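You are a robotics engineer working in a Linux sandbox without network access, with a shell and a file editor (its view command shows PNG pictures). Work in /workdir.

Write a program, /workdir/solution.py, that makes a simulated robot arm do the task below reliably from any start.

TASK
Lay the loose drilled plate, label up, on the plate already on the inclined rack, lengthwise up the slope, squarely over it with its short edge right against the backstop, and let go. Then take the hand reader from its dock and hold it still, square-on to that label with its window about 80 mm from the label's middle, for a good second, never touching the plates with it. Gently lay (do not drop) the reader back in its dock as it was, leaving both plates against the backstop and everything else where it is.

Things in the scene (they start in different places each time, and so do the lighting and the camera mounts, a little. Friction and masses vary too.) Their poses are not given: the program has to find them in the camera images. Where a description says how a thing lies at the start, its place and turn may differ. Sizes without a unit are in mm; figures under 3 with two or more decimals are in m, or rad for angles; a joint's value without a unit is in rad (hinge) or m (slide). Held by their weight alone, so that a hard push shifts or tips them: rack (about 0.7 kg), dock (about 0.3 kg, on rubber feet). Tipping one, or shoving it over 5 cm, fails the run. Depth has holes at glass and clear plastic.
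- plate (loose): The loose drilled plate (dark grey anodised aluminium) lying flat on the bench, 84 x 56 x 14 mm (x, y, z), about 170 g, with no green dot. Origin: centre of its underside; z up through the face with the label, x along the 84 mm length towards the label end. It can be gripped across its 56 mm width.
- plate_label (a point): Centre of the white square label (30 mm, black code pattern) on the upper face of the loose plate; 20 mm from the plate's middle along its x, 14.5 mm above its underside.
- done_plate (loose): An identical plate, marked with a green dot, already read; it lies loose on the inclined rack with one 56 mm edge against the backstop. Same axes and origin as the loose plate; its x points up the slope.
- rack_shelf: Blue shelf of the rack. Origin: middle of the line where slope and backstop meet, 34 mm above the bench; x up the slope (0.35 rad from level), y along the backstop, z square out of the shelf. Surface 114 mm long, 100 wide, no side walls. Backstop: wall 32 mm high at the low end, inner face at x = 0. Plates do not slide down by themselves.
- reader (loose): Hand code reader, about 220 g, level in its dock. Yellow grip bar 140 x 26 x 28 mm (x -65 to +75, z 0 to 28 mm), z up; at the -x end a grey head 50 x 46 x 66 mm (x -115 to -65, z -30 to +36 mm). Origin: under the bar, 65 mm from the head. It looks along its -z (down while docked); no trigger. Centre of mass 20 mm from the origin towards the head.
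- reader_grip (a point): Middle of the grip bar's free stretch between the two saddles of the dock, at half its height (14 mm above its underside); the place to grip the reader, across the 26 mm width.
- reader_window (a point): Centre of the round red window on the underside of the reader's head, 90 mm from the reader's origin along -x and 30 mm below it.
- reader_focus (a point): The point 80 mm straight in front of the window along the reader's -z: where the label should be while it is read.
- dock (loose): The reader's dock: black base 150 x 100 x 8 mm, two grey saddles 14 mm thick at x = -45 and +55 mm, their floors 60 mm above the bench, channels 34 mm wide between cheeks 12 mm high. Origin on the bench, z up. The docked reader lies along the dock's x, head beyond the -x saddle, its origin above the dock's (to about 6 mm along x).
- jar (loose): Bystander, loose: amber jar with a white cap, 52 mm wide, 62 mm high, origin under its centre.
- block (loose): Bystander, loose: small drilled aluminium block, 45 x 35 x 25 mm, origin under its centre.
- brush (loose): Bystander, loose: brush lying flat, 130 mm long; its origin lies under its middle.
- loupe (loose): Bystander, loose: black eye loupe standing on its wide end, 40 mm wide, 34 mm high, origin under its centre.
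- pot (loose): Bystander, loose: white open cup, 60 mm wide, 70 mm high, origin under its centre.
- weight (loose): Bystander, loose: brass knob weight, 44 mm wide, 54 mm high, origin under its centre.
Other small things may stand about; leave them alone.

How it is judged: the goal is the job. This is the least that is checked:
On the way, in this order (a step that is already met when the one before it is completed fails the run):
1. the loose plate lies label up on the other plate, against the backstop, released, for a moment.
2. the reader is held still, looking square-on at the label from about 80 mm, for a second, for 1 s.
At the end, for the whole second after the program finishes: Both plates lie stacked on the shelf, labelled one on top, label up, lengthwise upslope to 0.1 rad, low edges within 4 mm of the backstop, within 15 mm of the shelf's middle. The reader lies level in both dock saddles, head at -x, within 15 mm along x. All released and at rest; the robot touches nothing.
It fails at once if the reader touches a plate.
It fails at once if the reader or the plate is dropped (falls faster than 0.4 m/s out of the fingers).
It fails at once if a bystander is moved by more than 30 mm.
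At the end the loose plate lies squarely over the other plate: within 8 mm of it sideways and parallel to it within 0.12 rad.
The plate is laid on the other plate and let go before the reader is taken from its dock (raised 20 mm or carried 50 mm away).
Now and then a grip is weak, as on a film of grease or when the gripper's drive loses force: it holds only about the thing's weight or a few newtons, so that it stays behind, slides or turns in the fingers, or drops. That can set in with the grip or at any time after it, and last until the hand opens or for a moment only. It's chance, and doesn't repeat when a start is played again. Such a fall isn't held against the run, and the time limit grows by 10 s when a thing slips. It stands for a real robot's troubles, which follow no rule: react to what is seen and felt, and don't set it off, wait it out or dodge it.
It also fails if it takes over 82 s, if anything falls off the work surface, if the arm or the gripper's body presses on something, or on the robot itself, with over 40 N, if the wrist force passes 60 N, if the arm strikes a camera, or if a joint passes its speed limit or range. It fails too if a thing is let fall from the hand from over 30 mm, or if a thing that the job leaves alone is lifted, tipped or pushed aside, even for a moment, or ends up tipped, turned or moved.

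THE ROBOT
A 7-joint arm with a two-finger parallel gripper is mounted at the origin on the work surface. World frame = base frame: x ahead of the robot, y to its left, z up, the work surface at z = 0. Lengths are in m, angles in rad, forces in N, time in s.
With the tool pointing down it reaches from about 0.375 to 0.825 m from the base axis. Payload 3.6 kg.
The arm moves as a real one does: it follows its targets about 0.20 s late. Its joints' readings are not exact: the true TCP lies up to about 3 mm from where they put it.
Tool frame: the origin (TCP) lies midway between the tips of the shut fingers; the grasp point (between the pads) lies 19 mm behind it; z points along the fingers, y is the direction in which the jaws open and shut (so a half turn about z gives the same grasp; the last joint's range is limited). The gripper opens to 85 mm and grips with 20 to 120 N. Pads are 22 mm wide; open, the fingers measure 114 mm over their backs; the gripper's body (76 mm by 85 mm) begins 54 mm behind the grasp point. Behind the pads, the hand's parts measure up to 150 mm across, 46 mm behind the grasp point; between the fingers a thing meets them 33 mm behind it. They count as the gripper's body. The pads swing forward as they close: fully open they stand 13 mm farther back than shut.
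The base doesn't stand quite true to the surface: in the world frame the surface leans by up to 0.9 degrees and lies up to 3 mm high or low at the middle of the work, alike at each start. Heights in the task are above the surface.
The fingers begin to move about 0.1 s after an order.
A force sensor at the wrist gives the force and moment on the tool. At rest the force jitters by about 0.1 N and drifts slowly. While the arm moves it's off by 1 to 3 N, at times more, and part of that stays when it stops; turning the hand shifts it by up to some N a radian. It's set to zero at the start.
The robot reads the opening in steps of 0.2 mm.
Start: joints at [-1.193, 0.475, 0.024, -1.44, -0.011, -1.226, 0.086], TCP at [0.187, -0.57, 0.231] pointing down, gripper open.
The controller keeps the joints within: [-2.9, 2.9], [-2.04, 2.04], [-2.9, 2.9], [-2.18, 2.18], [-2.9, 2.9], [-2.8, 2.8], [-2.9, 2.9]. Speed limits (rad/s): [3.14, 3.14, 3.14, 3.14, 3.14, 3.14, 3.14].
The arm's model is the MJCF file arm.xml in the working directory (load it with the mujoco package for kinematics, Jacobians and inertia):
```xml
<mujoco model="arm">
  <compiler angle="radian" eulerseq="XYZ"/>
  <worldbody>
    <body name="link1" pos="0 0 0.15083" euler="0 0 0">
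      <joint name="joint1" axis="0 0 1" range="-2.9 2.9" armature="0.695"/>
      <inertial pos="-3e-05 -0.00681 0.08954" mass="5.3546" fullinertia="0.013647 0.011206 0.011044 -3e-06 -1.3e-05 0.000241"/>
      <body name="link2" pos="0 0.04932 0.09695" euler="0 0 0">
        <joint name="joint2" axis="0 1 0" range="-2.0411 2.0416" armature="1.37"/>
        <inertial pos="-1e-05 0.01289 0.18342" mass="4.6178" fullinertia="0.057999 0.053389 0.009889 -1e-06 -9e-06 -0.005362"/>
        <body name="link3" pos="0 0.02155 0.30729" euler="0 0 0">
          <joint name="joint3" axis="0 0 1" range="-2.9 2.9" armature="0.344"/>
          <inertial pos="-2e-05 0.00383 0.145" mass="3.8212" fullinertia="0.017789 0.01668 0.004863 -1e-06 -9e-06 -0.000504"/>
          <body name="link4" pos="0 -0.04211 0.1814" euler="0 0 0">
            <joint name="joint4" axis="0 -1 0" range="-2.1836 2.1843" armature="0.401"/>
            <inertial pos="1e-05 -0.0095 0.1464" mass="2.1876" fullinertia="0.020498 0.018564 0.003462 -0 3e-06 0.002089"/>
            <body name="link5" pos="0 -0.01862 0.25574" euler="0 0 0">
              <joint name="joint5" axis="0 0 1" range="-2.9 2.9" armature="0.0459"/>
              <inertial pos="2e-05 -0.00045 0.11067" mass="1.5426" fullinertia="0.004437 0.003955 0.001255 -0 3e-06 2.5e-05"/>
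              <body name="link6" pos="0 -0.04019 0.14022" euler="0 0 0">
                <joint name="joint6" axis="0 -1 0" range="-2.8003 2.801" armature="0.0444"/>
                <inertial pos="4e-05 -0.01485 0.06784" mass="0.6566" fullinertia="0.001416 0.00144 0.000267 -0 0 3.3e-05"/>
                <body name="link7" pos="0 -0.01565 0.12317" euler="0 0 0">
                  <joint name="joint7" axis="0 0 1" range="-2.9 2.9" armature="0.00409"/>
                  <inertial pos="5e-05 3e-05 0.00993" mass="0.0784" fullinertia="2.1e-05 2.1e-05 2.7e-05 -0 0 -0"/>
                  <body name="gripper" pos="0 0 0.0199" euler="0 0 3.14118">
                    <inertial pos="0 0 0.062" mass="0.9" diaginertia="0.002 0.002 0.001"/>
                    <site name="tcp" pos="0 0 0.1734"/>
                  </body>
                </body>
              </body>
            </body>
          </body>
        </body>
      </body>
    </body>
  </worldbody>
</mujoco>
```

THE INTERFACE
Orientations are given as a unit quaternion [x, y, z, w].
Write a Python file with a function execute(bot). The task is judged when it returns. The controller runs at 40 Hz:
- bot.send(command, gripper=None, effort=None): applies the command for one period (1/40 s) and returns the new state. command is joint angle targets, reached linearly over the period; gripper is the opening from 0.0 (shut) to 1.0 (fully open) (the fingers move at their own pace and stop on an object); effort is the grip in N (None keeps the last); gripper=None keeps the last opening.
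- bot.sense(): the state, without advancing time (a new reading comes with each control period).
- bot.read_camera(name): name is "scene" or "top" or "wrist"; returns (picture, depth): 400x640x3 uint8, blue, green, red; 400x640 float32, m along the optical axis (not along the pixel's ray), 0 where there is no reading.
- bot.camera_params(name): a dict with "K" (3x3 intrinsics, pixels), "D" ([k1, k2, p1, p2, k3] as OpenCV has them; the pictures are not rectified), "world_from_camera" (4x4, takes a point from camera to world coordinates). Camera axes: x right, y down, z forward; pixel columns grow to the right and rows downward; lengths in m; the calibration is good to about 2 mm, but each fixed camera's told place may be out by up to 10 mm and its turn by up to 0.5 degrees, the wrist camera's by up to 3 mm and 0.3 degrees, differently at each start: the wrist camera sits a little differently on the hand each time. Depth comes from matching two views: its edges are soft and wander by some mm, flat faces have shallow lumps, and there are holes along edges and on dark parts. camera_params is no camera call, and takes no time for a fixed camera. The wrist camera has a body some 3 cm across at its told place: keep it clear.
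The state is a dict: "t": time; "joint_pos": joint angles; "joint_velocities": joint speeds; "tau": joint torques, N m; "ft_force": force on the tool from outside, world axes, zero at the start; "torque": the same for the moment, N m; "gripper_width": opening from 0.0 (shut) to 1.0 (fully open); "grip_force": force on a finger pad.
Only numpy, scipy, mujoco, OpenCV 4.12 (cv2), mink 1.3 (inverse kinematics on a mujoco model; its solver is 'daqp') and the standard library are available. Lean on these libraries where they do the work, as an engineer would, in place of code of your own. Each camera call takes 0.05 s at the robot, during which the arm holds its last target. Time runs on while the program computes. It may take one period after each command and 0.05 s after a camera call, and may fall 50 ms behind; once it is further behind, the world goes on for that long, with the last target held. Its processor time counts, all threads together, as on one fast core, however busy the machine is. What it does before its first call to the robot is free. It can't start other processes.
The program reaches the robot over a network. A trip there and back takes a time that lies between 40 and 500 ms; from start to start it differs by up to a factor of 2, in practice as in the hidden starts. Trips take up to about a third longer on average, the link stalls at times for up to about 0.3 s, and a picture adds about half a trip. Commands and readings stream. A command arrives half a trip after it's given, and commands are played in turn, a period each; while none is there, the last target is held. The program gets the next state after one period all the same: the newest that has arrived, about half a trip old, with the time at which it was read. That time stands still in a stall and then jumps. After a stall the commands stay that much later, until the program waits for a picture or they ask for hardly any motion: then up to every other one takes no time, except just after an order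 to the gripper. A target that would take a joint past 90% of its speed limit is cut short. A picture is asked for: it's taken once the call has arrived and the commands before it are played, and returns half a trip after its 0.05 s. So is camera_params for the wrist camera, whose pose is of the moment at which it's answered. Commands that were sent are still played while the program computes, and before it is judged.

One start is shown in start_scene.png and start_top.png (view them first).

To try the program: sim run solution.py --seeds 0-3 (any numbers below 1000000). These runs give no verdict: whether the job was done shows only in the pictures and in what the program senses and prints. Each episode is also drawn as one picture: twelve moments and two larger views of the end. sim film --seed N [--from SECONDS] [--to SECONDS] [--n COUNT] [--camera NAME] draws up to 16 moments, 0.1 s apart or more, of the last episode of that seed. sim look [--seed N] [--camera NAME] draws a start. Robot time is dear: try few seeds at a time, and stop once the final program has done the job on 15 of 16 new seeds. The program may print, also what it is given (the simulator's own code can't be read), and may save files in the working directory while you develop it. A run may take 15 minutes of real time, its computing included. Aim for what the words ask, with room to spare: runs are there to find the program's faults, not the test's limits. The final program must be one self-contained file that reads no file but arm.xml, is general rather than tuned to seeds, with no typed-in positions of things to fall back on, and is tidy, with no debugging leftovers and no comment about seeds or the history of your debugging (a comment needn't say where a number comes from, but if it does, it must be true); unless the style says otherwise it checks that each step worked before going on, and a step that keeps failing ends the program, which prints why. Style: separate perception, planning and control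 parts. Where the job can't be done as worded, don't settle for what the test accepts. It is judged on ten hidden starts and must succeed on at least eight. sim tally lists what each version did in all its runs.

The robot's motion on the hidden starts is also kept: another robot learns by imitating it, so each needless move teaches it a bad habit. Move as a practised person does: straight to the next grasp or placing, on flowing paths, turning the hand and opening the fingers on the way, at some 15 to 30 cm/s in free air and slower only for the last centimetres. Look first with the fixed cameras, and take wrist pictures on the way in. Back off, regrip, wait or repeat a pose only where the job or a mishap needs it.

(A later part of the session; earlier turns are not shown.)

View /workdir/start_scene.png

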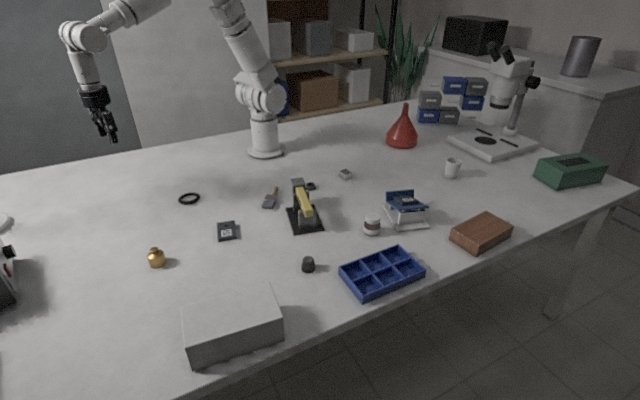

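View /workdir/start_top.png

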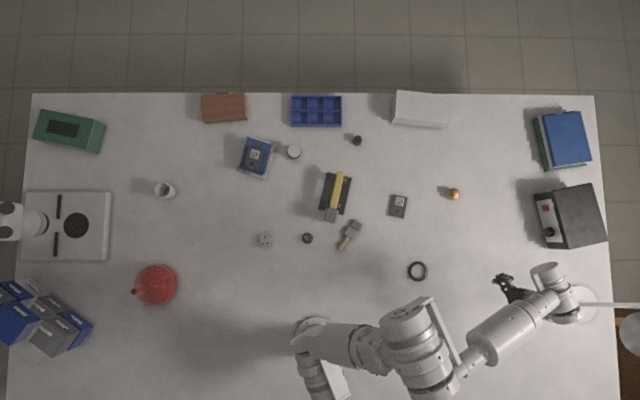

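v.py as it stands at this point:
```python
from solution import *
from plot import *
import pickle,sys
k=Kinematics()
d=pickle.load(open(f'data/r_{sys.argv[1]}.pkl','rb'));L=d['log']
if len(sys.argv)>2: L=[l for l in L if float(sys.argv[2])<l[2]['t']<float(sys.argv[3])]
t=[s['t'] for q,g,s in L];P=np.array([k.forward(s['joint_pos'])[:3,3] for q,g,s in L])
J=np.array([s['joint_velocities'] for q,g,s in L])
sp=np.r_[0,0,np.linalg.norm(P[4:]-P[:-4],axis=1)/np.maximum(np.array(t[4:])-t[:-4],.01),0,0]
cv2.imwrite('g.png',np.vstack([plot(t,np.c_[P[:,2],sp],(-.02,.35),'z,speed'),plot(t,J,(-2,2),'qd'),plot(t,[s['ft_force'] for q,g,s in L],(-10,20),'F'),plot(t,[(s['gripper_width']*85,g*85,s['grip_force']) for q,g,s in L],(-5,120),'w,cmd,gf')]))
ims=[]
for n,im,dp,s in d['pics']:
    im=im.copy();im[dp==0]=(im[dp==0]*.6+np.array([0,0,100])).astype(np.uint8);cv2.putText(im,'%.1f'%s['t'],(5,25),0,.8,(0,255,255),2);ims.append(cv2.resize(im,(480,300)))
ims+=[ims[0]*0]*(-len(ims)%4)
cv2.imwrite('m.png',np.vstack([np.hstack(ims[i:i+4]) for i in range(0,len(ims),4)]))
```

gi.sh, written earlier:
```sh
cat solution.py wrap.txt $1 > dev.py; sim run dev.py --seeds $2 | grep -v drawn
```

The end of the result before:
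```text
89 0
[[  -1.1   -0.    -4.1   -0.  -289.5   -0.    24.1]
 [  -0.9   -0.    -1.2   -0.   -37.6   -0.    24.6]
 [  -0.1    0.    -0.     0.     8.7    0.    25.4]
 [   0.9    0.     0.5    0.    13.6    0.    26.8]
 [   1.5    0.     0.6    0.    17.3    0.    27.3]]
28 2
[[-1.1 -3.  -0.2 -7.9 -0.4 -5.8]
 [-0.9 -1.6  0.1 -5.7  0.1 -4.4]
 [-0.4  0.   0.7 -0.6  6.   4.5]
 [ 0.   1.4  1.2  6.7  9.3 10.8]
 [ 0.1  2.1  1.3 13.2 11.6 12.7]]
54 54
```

```bash
cd /workdir; sed -i 's/a=.3 if thing.pose\[1,3\]>0 else .55/a=.68 if thing.pose[1,3]>0 else .55/' inj3.txt
cat > inj4.txt <<'E'
# really drop the plate in mid carry; later fake a lasting weak grip on the way to the label
_st=dict(k=None,plate=0,reader=0)
_send=_Bot.send
def _s(s,q,g=None,e=None):
    if g==0.0:
        _st['k']=0;_st['what']='plate' if e<60 else 'reader';_st[_st['what']]+=1
    elif g is not None: _st['k']=None
    if _st['k'] is not None: _st['k']+=1
    k=_st['k']
    if k and _st['what']=='plate' and _st['plate']==1:
        if k==72: g=58/85
        if k==76: g=0.
    r=dict(_send(s,q,g,e))
    if k and _st['what']=='reader' and _st['reader']==1 and k>60: r['grip_force']*=.25
    return r
_Bot.send=_s
E
bash gi.sh inj3.txt 1,2; bash gi.sh inj4.txt 0,12,21
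```

```text
seed 1: ran (32.23 s)
  peaks (forces smoothed over 0.04 s; joint_speed as a share of its limit): {'wrist_N': 12.56, 'joint_speed': 0.47}
  printed:
     13.4 s  backstop felt: True, lower plate felt: True
     14.0 s  plate laid, off by [-0.3  1.2  0.7] mm, [ 0.     0.011 -0.001] rad
    askew by 0.55
     24.7 s  label read, focus off by [ 0.2  0.1 -0.2] mm, [-0.    -0.001  0.   ] rad
     29.1 s  saddles felt: True
     29.8 s  reader laid, off by [0.1 0.  0.9] mm, [-0.     0.014  0.   ] rad
     30.8 s  done
    tag 36466
seed 2: ran (31.62 s)
  peaks (forces smoothed over 0.04 s; joint_speed as a share of its limit): {'wrist_N': 10.06, 'joint_speed': 0.46}
  printed:
     12.7 s  backstop felt: True, lower plate felt: True
     13.3 s  plate laid, off by [-0.6 -1.3  0.3] mm, [ 0.    -0.003 -0.007] rad
    askew by 0.68
     24.8 s  label read, focus off by [-0.1 -0.1 -0.1] mm, [-0.     0.001  0.   ] rad
     28.6 s  saddles felt: True
     29.2 s  reader laid, off by [0.1 0.  1.5] mm, [ 0.     0.012 -0.   ] rad
     30.2 s  done
    tag 86163
2 run
seed 0: ran (36.02 s, 0.25 s of it while the program computed)
  peaks (forces smoothed over 0.04 s; joint_speed as a share of its limit): {'wrist_N': 18.01, 'joint_speed': 0.35}
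  printed:
      9.4 s  plate: it slipped out of the fingers
     18.8 s  backstop felt: True, lower plate felt: True
     19.6 s  plate laid, off by [-5.1  0.8 -0.2] mm, [ 0.002 -0.     0.006] rad
     19.6 s  plate: it does not lie as it should
     26.8 s  backstop felt: False, lower plate felt: True
     27.6 s  plate laid, off by [-7.4 -0.4  0.6] mm, [-0.001  0.001  0.005] rad
     27.6 s  plate: it does not lie as it should
     33.9 s  backstop felt: True, lower plate felt: True
     34.6 s  plate laid, off by [-7.9  1.3  0.1] mm, [-0.002 -0.001 -0.003] rad
     34.6 s  plate: it does not lie as it should
    stopped: 4 tries with the plate have failed
    tag 60377
    WEAK (t, since grip, N) [(8.2, 0.15, 0), (24.3, 3.5, 15)]
seed 12: ran (40.25 s, 0.11 s of it while the program computed)
  peaks (forces smoothed over 0.04 s; joint_speed as a share of its limit): {'wrist_N': 14.39, 'joint_speed': 0.32}
  printed:
      9.8 s  plate: it slipped out of the fingers
     18.1 s  backstop felt: True, lower plate felt: True
     18.6 s  plate laid, off by [-0.3  0.1  1. ] mm, [-0.003  0.009  0.01 ] rad
     27.6 s  saddles felt: True
     28.3 s  reader laid, off by [0.  0.  0.8] mm, [-0.     0.007  0.   ] rad
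     28.3 s  reader: the grip was too slack to hold it still
     33.4 s  label read, focus off by [-0.7 -0.   0. ] mm, [ 0.     0.003 -0.   ] rad
     37.1 s  saddles felt: True
     37.7 s  reader laid, off by [-0.2  0.   0.8] mm, [0.    0.007 0.   ] rad
     38.9 s  done
    tag 31812
    WEAK (t, since grip, N) [(9.0, 0.14, 8)]
seed 21: ran (13.26 s, 0.1 s of it while the program computed)
  peaks (forces smoothed over 0.04 s; joint_speed as a share of its limit): {'wrist_N': 11.61, 'joint_speed': 0.39}
  printed:
      7.7 s  plate: it slipped out of the fingers
    stopped: the plate is nowhere to be seen right side up
    tag 74227
    WEAK (t, since grip, N) [(7.3, 0.08, 8)]
3 run
```

```bash
cd /workdir; python v.py 74227; cp m.png f.png; python v.py 60377; sim film --seed 2 --from 20 --to 30 --n 8 --camera scene; cp pics/$(ls -t pics | head -1) g.png
```

View /workdir/m.png

View /workdir/f.png

```text
picture: /workdir/pics/part_5_2.png
```

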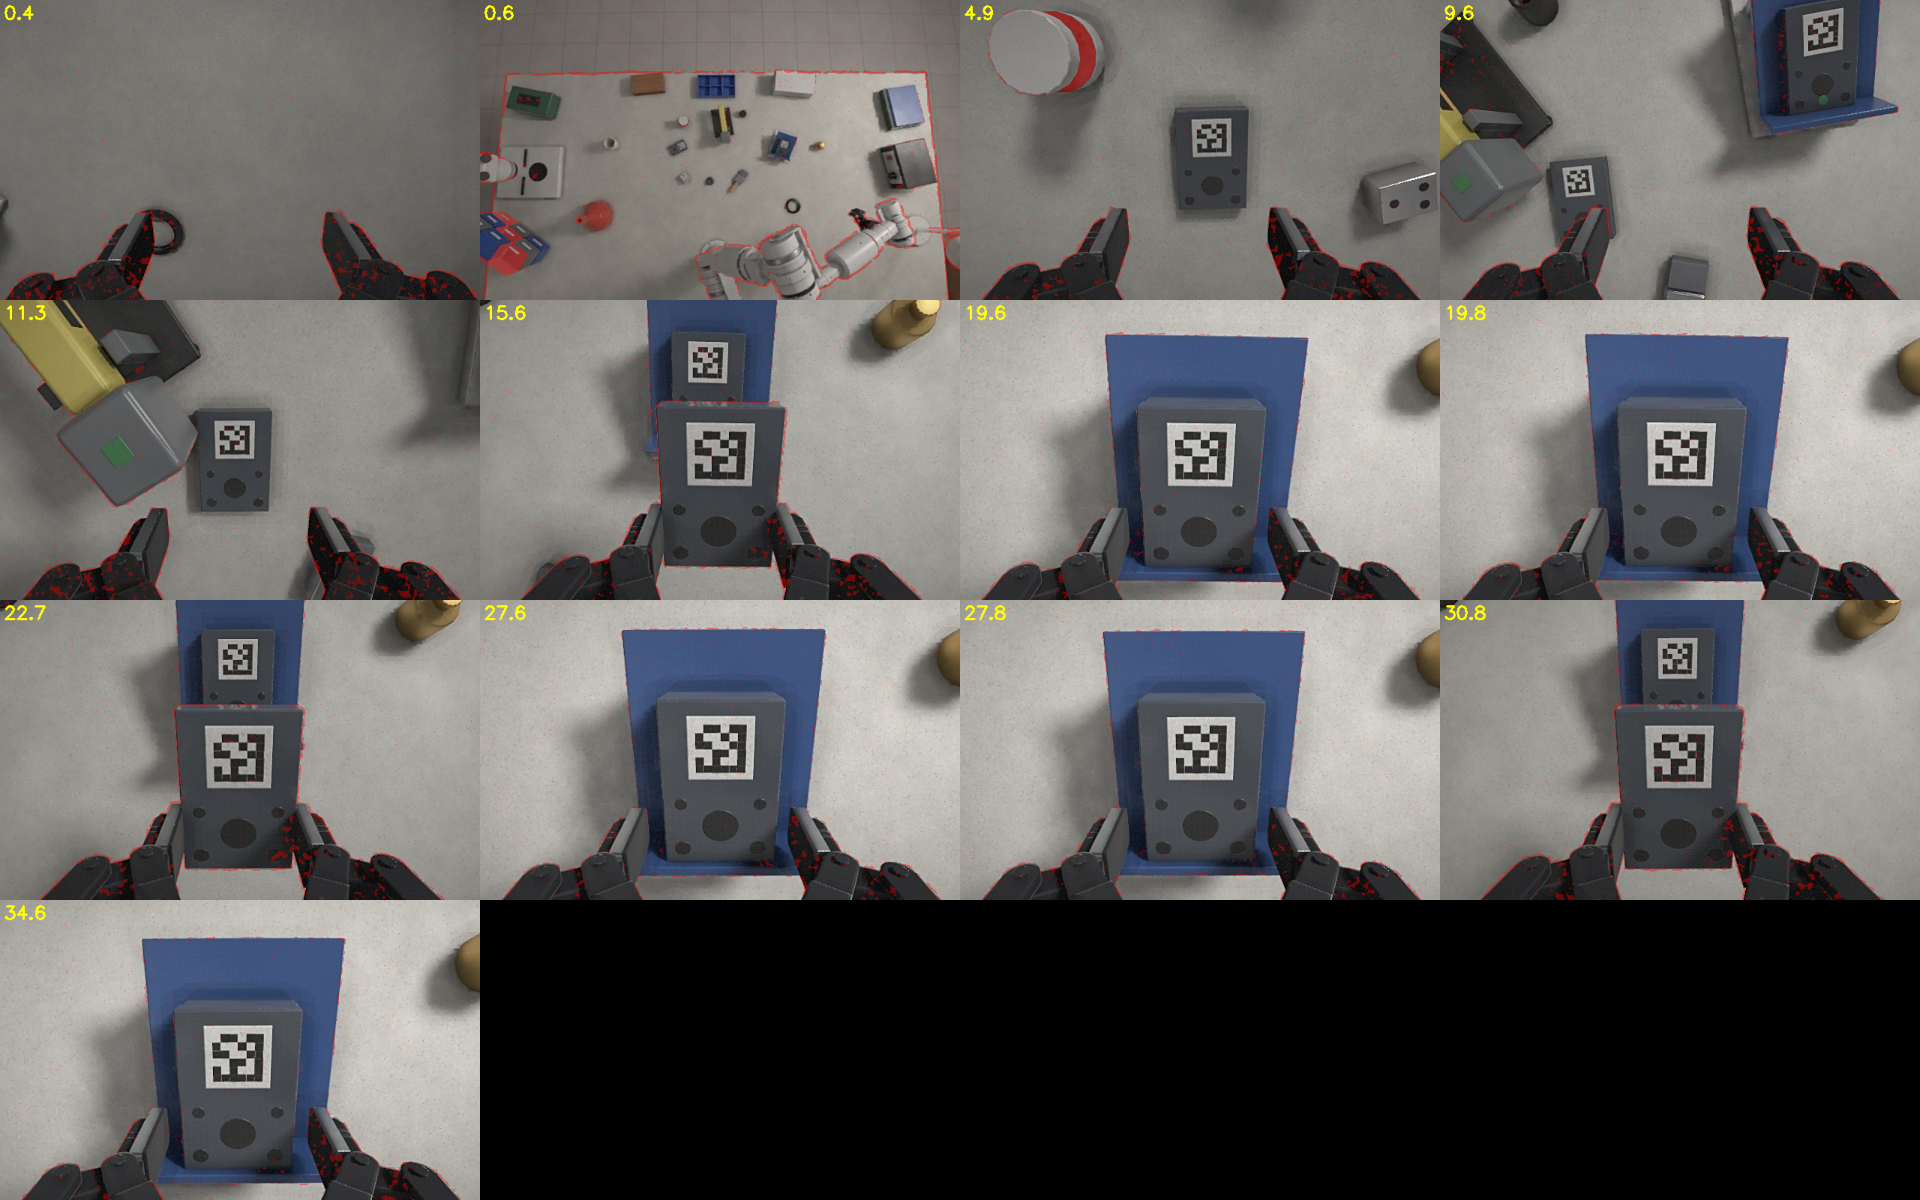

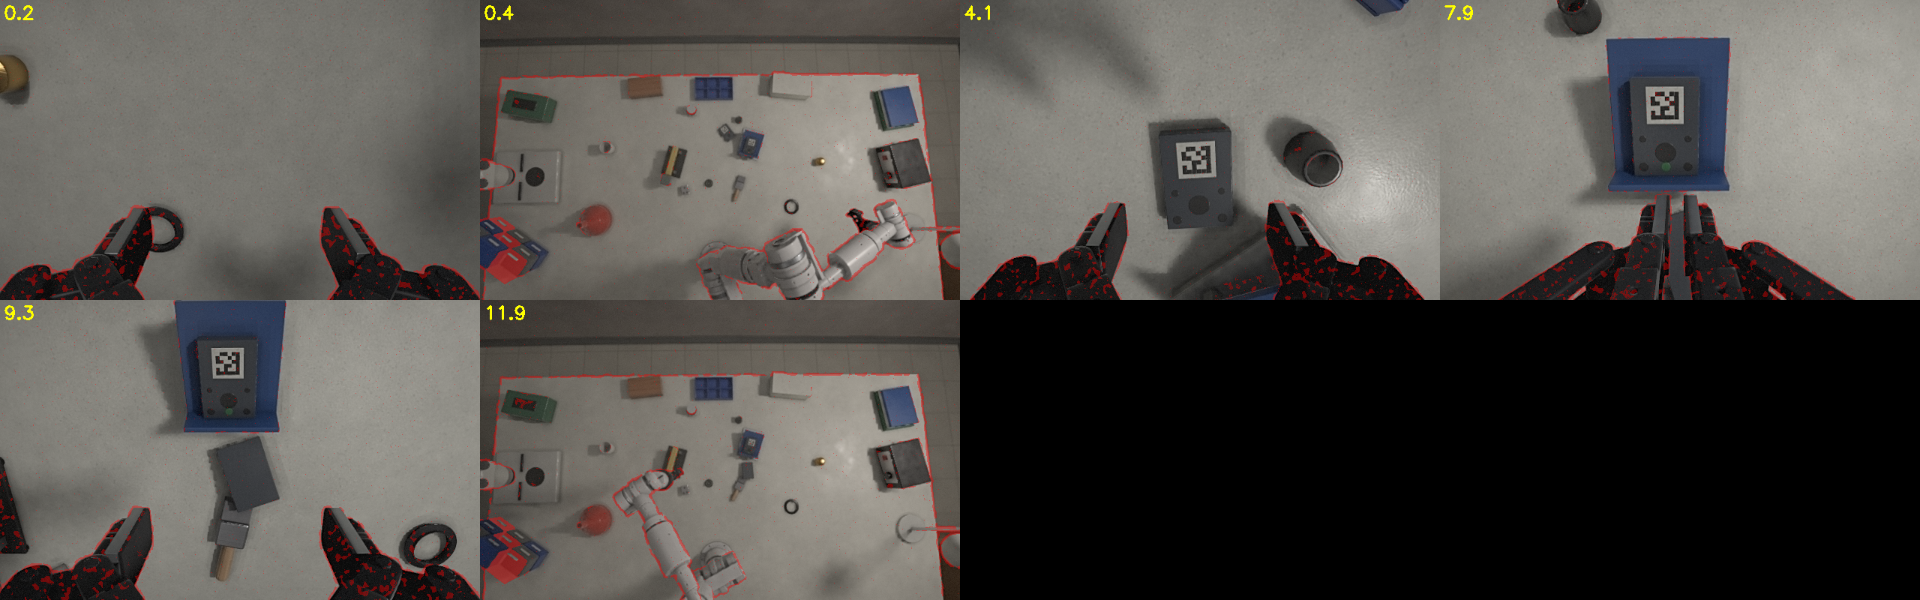

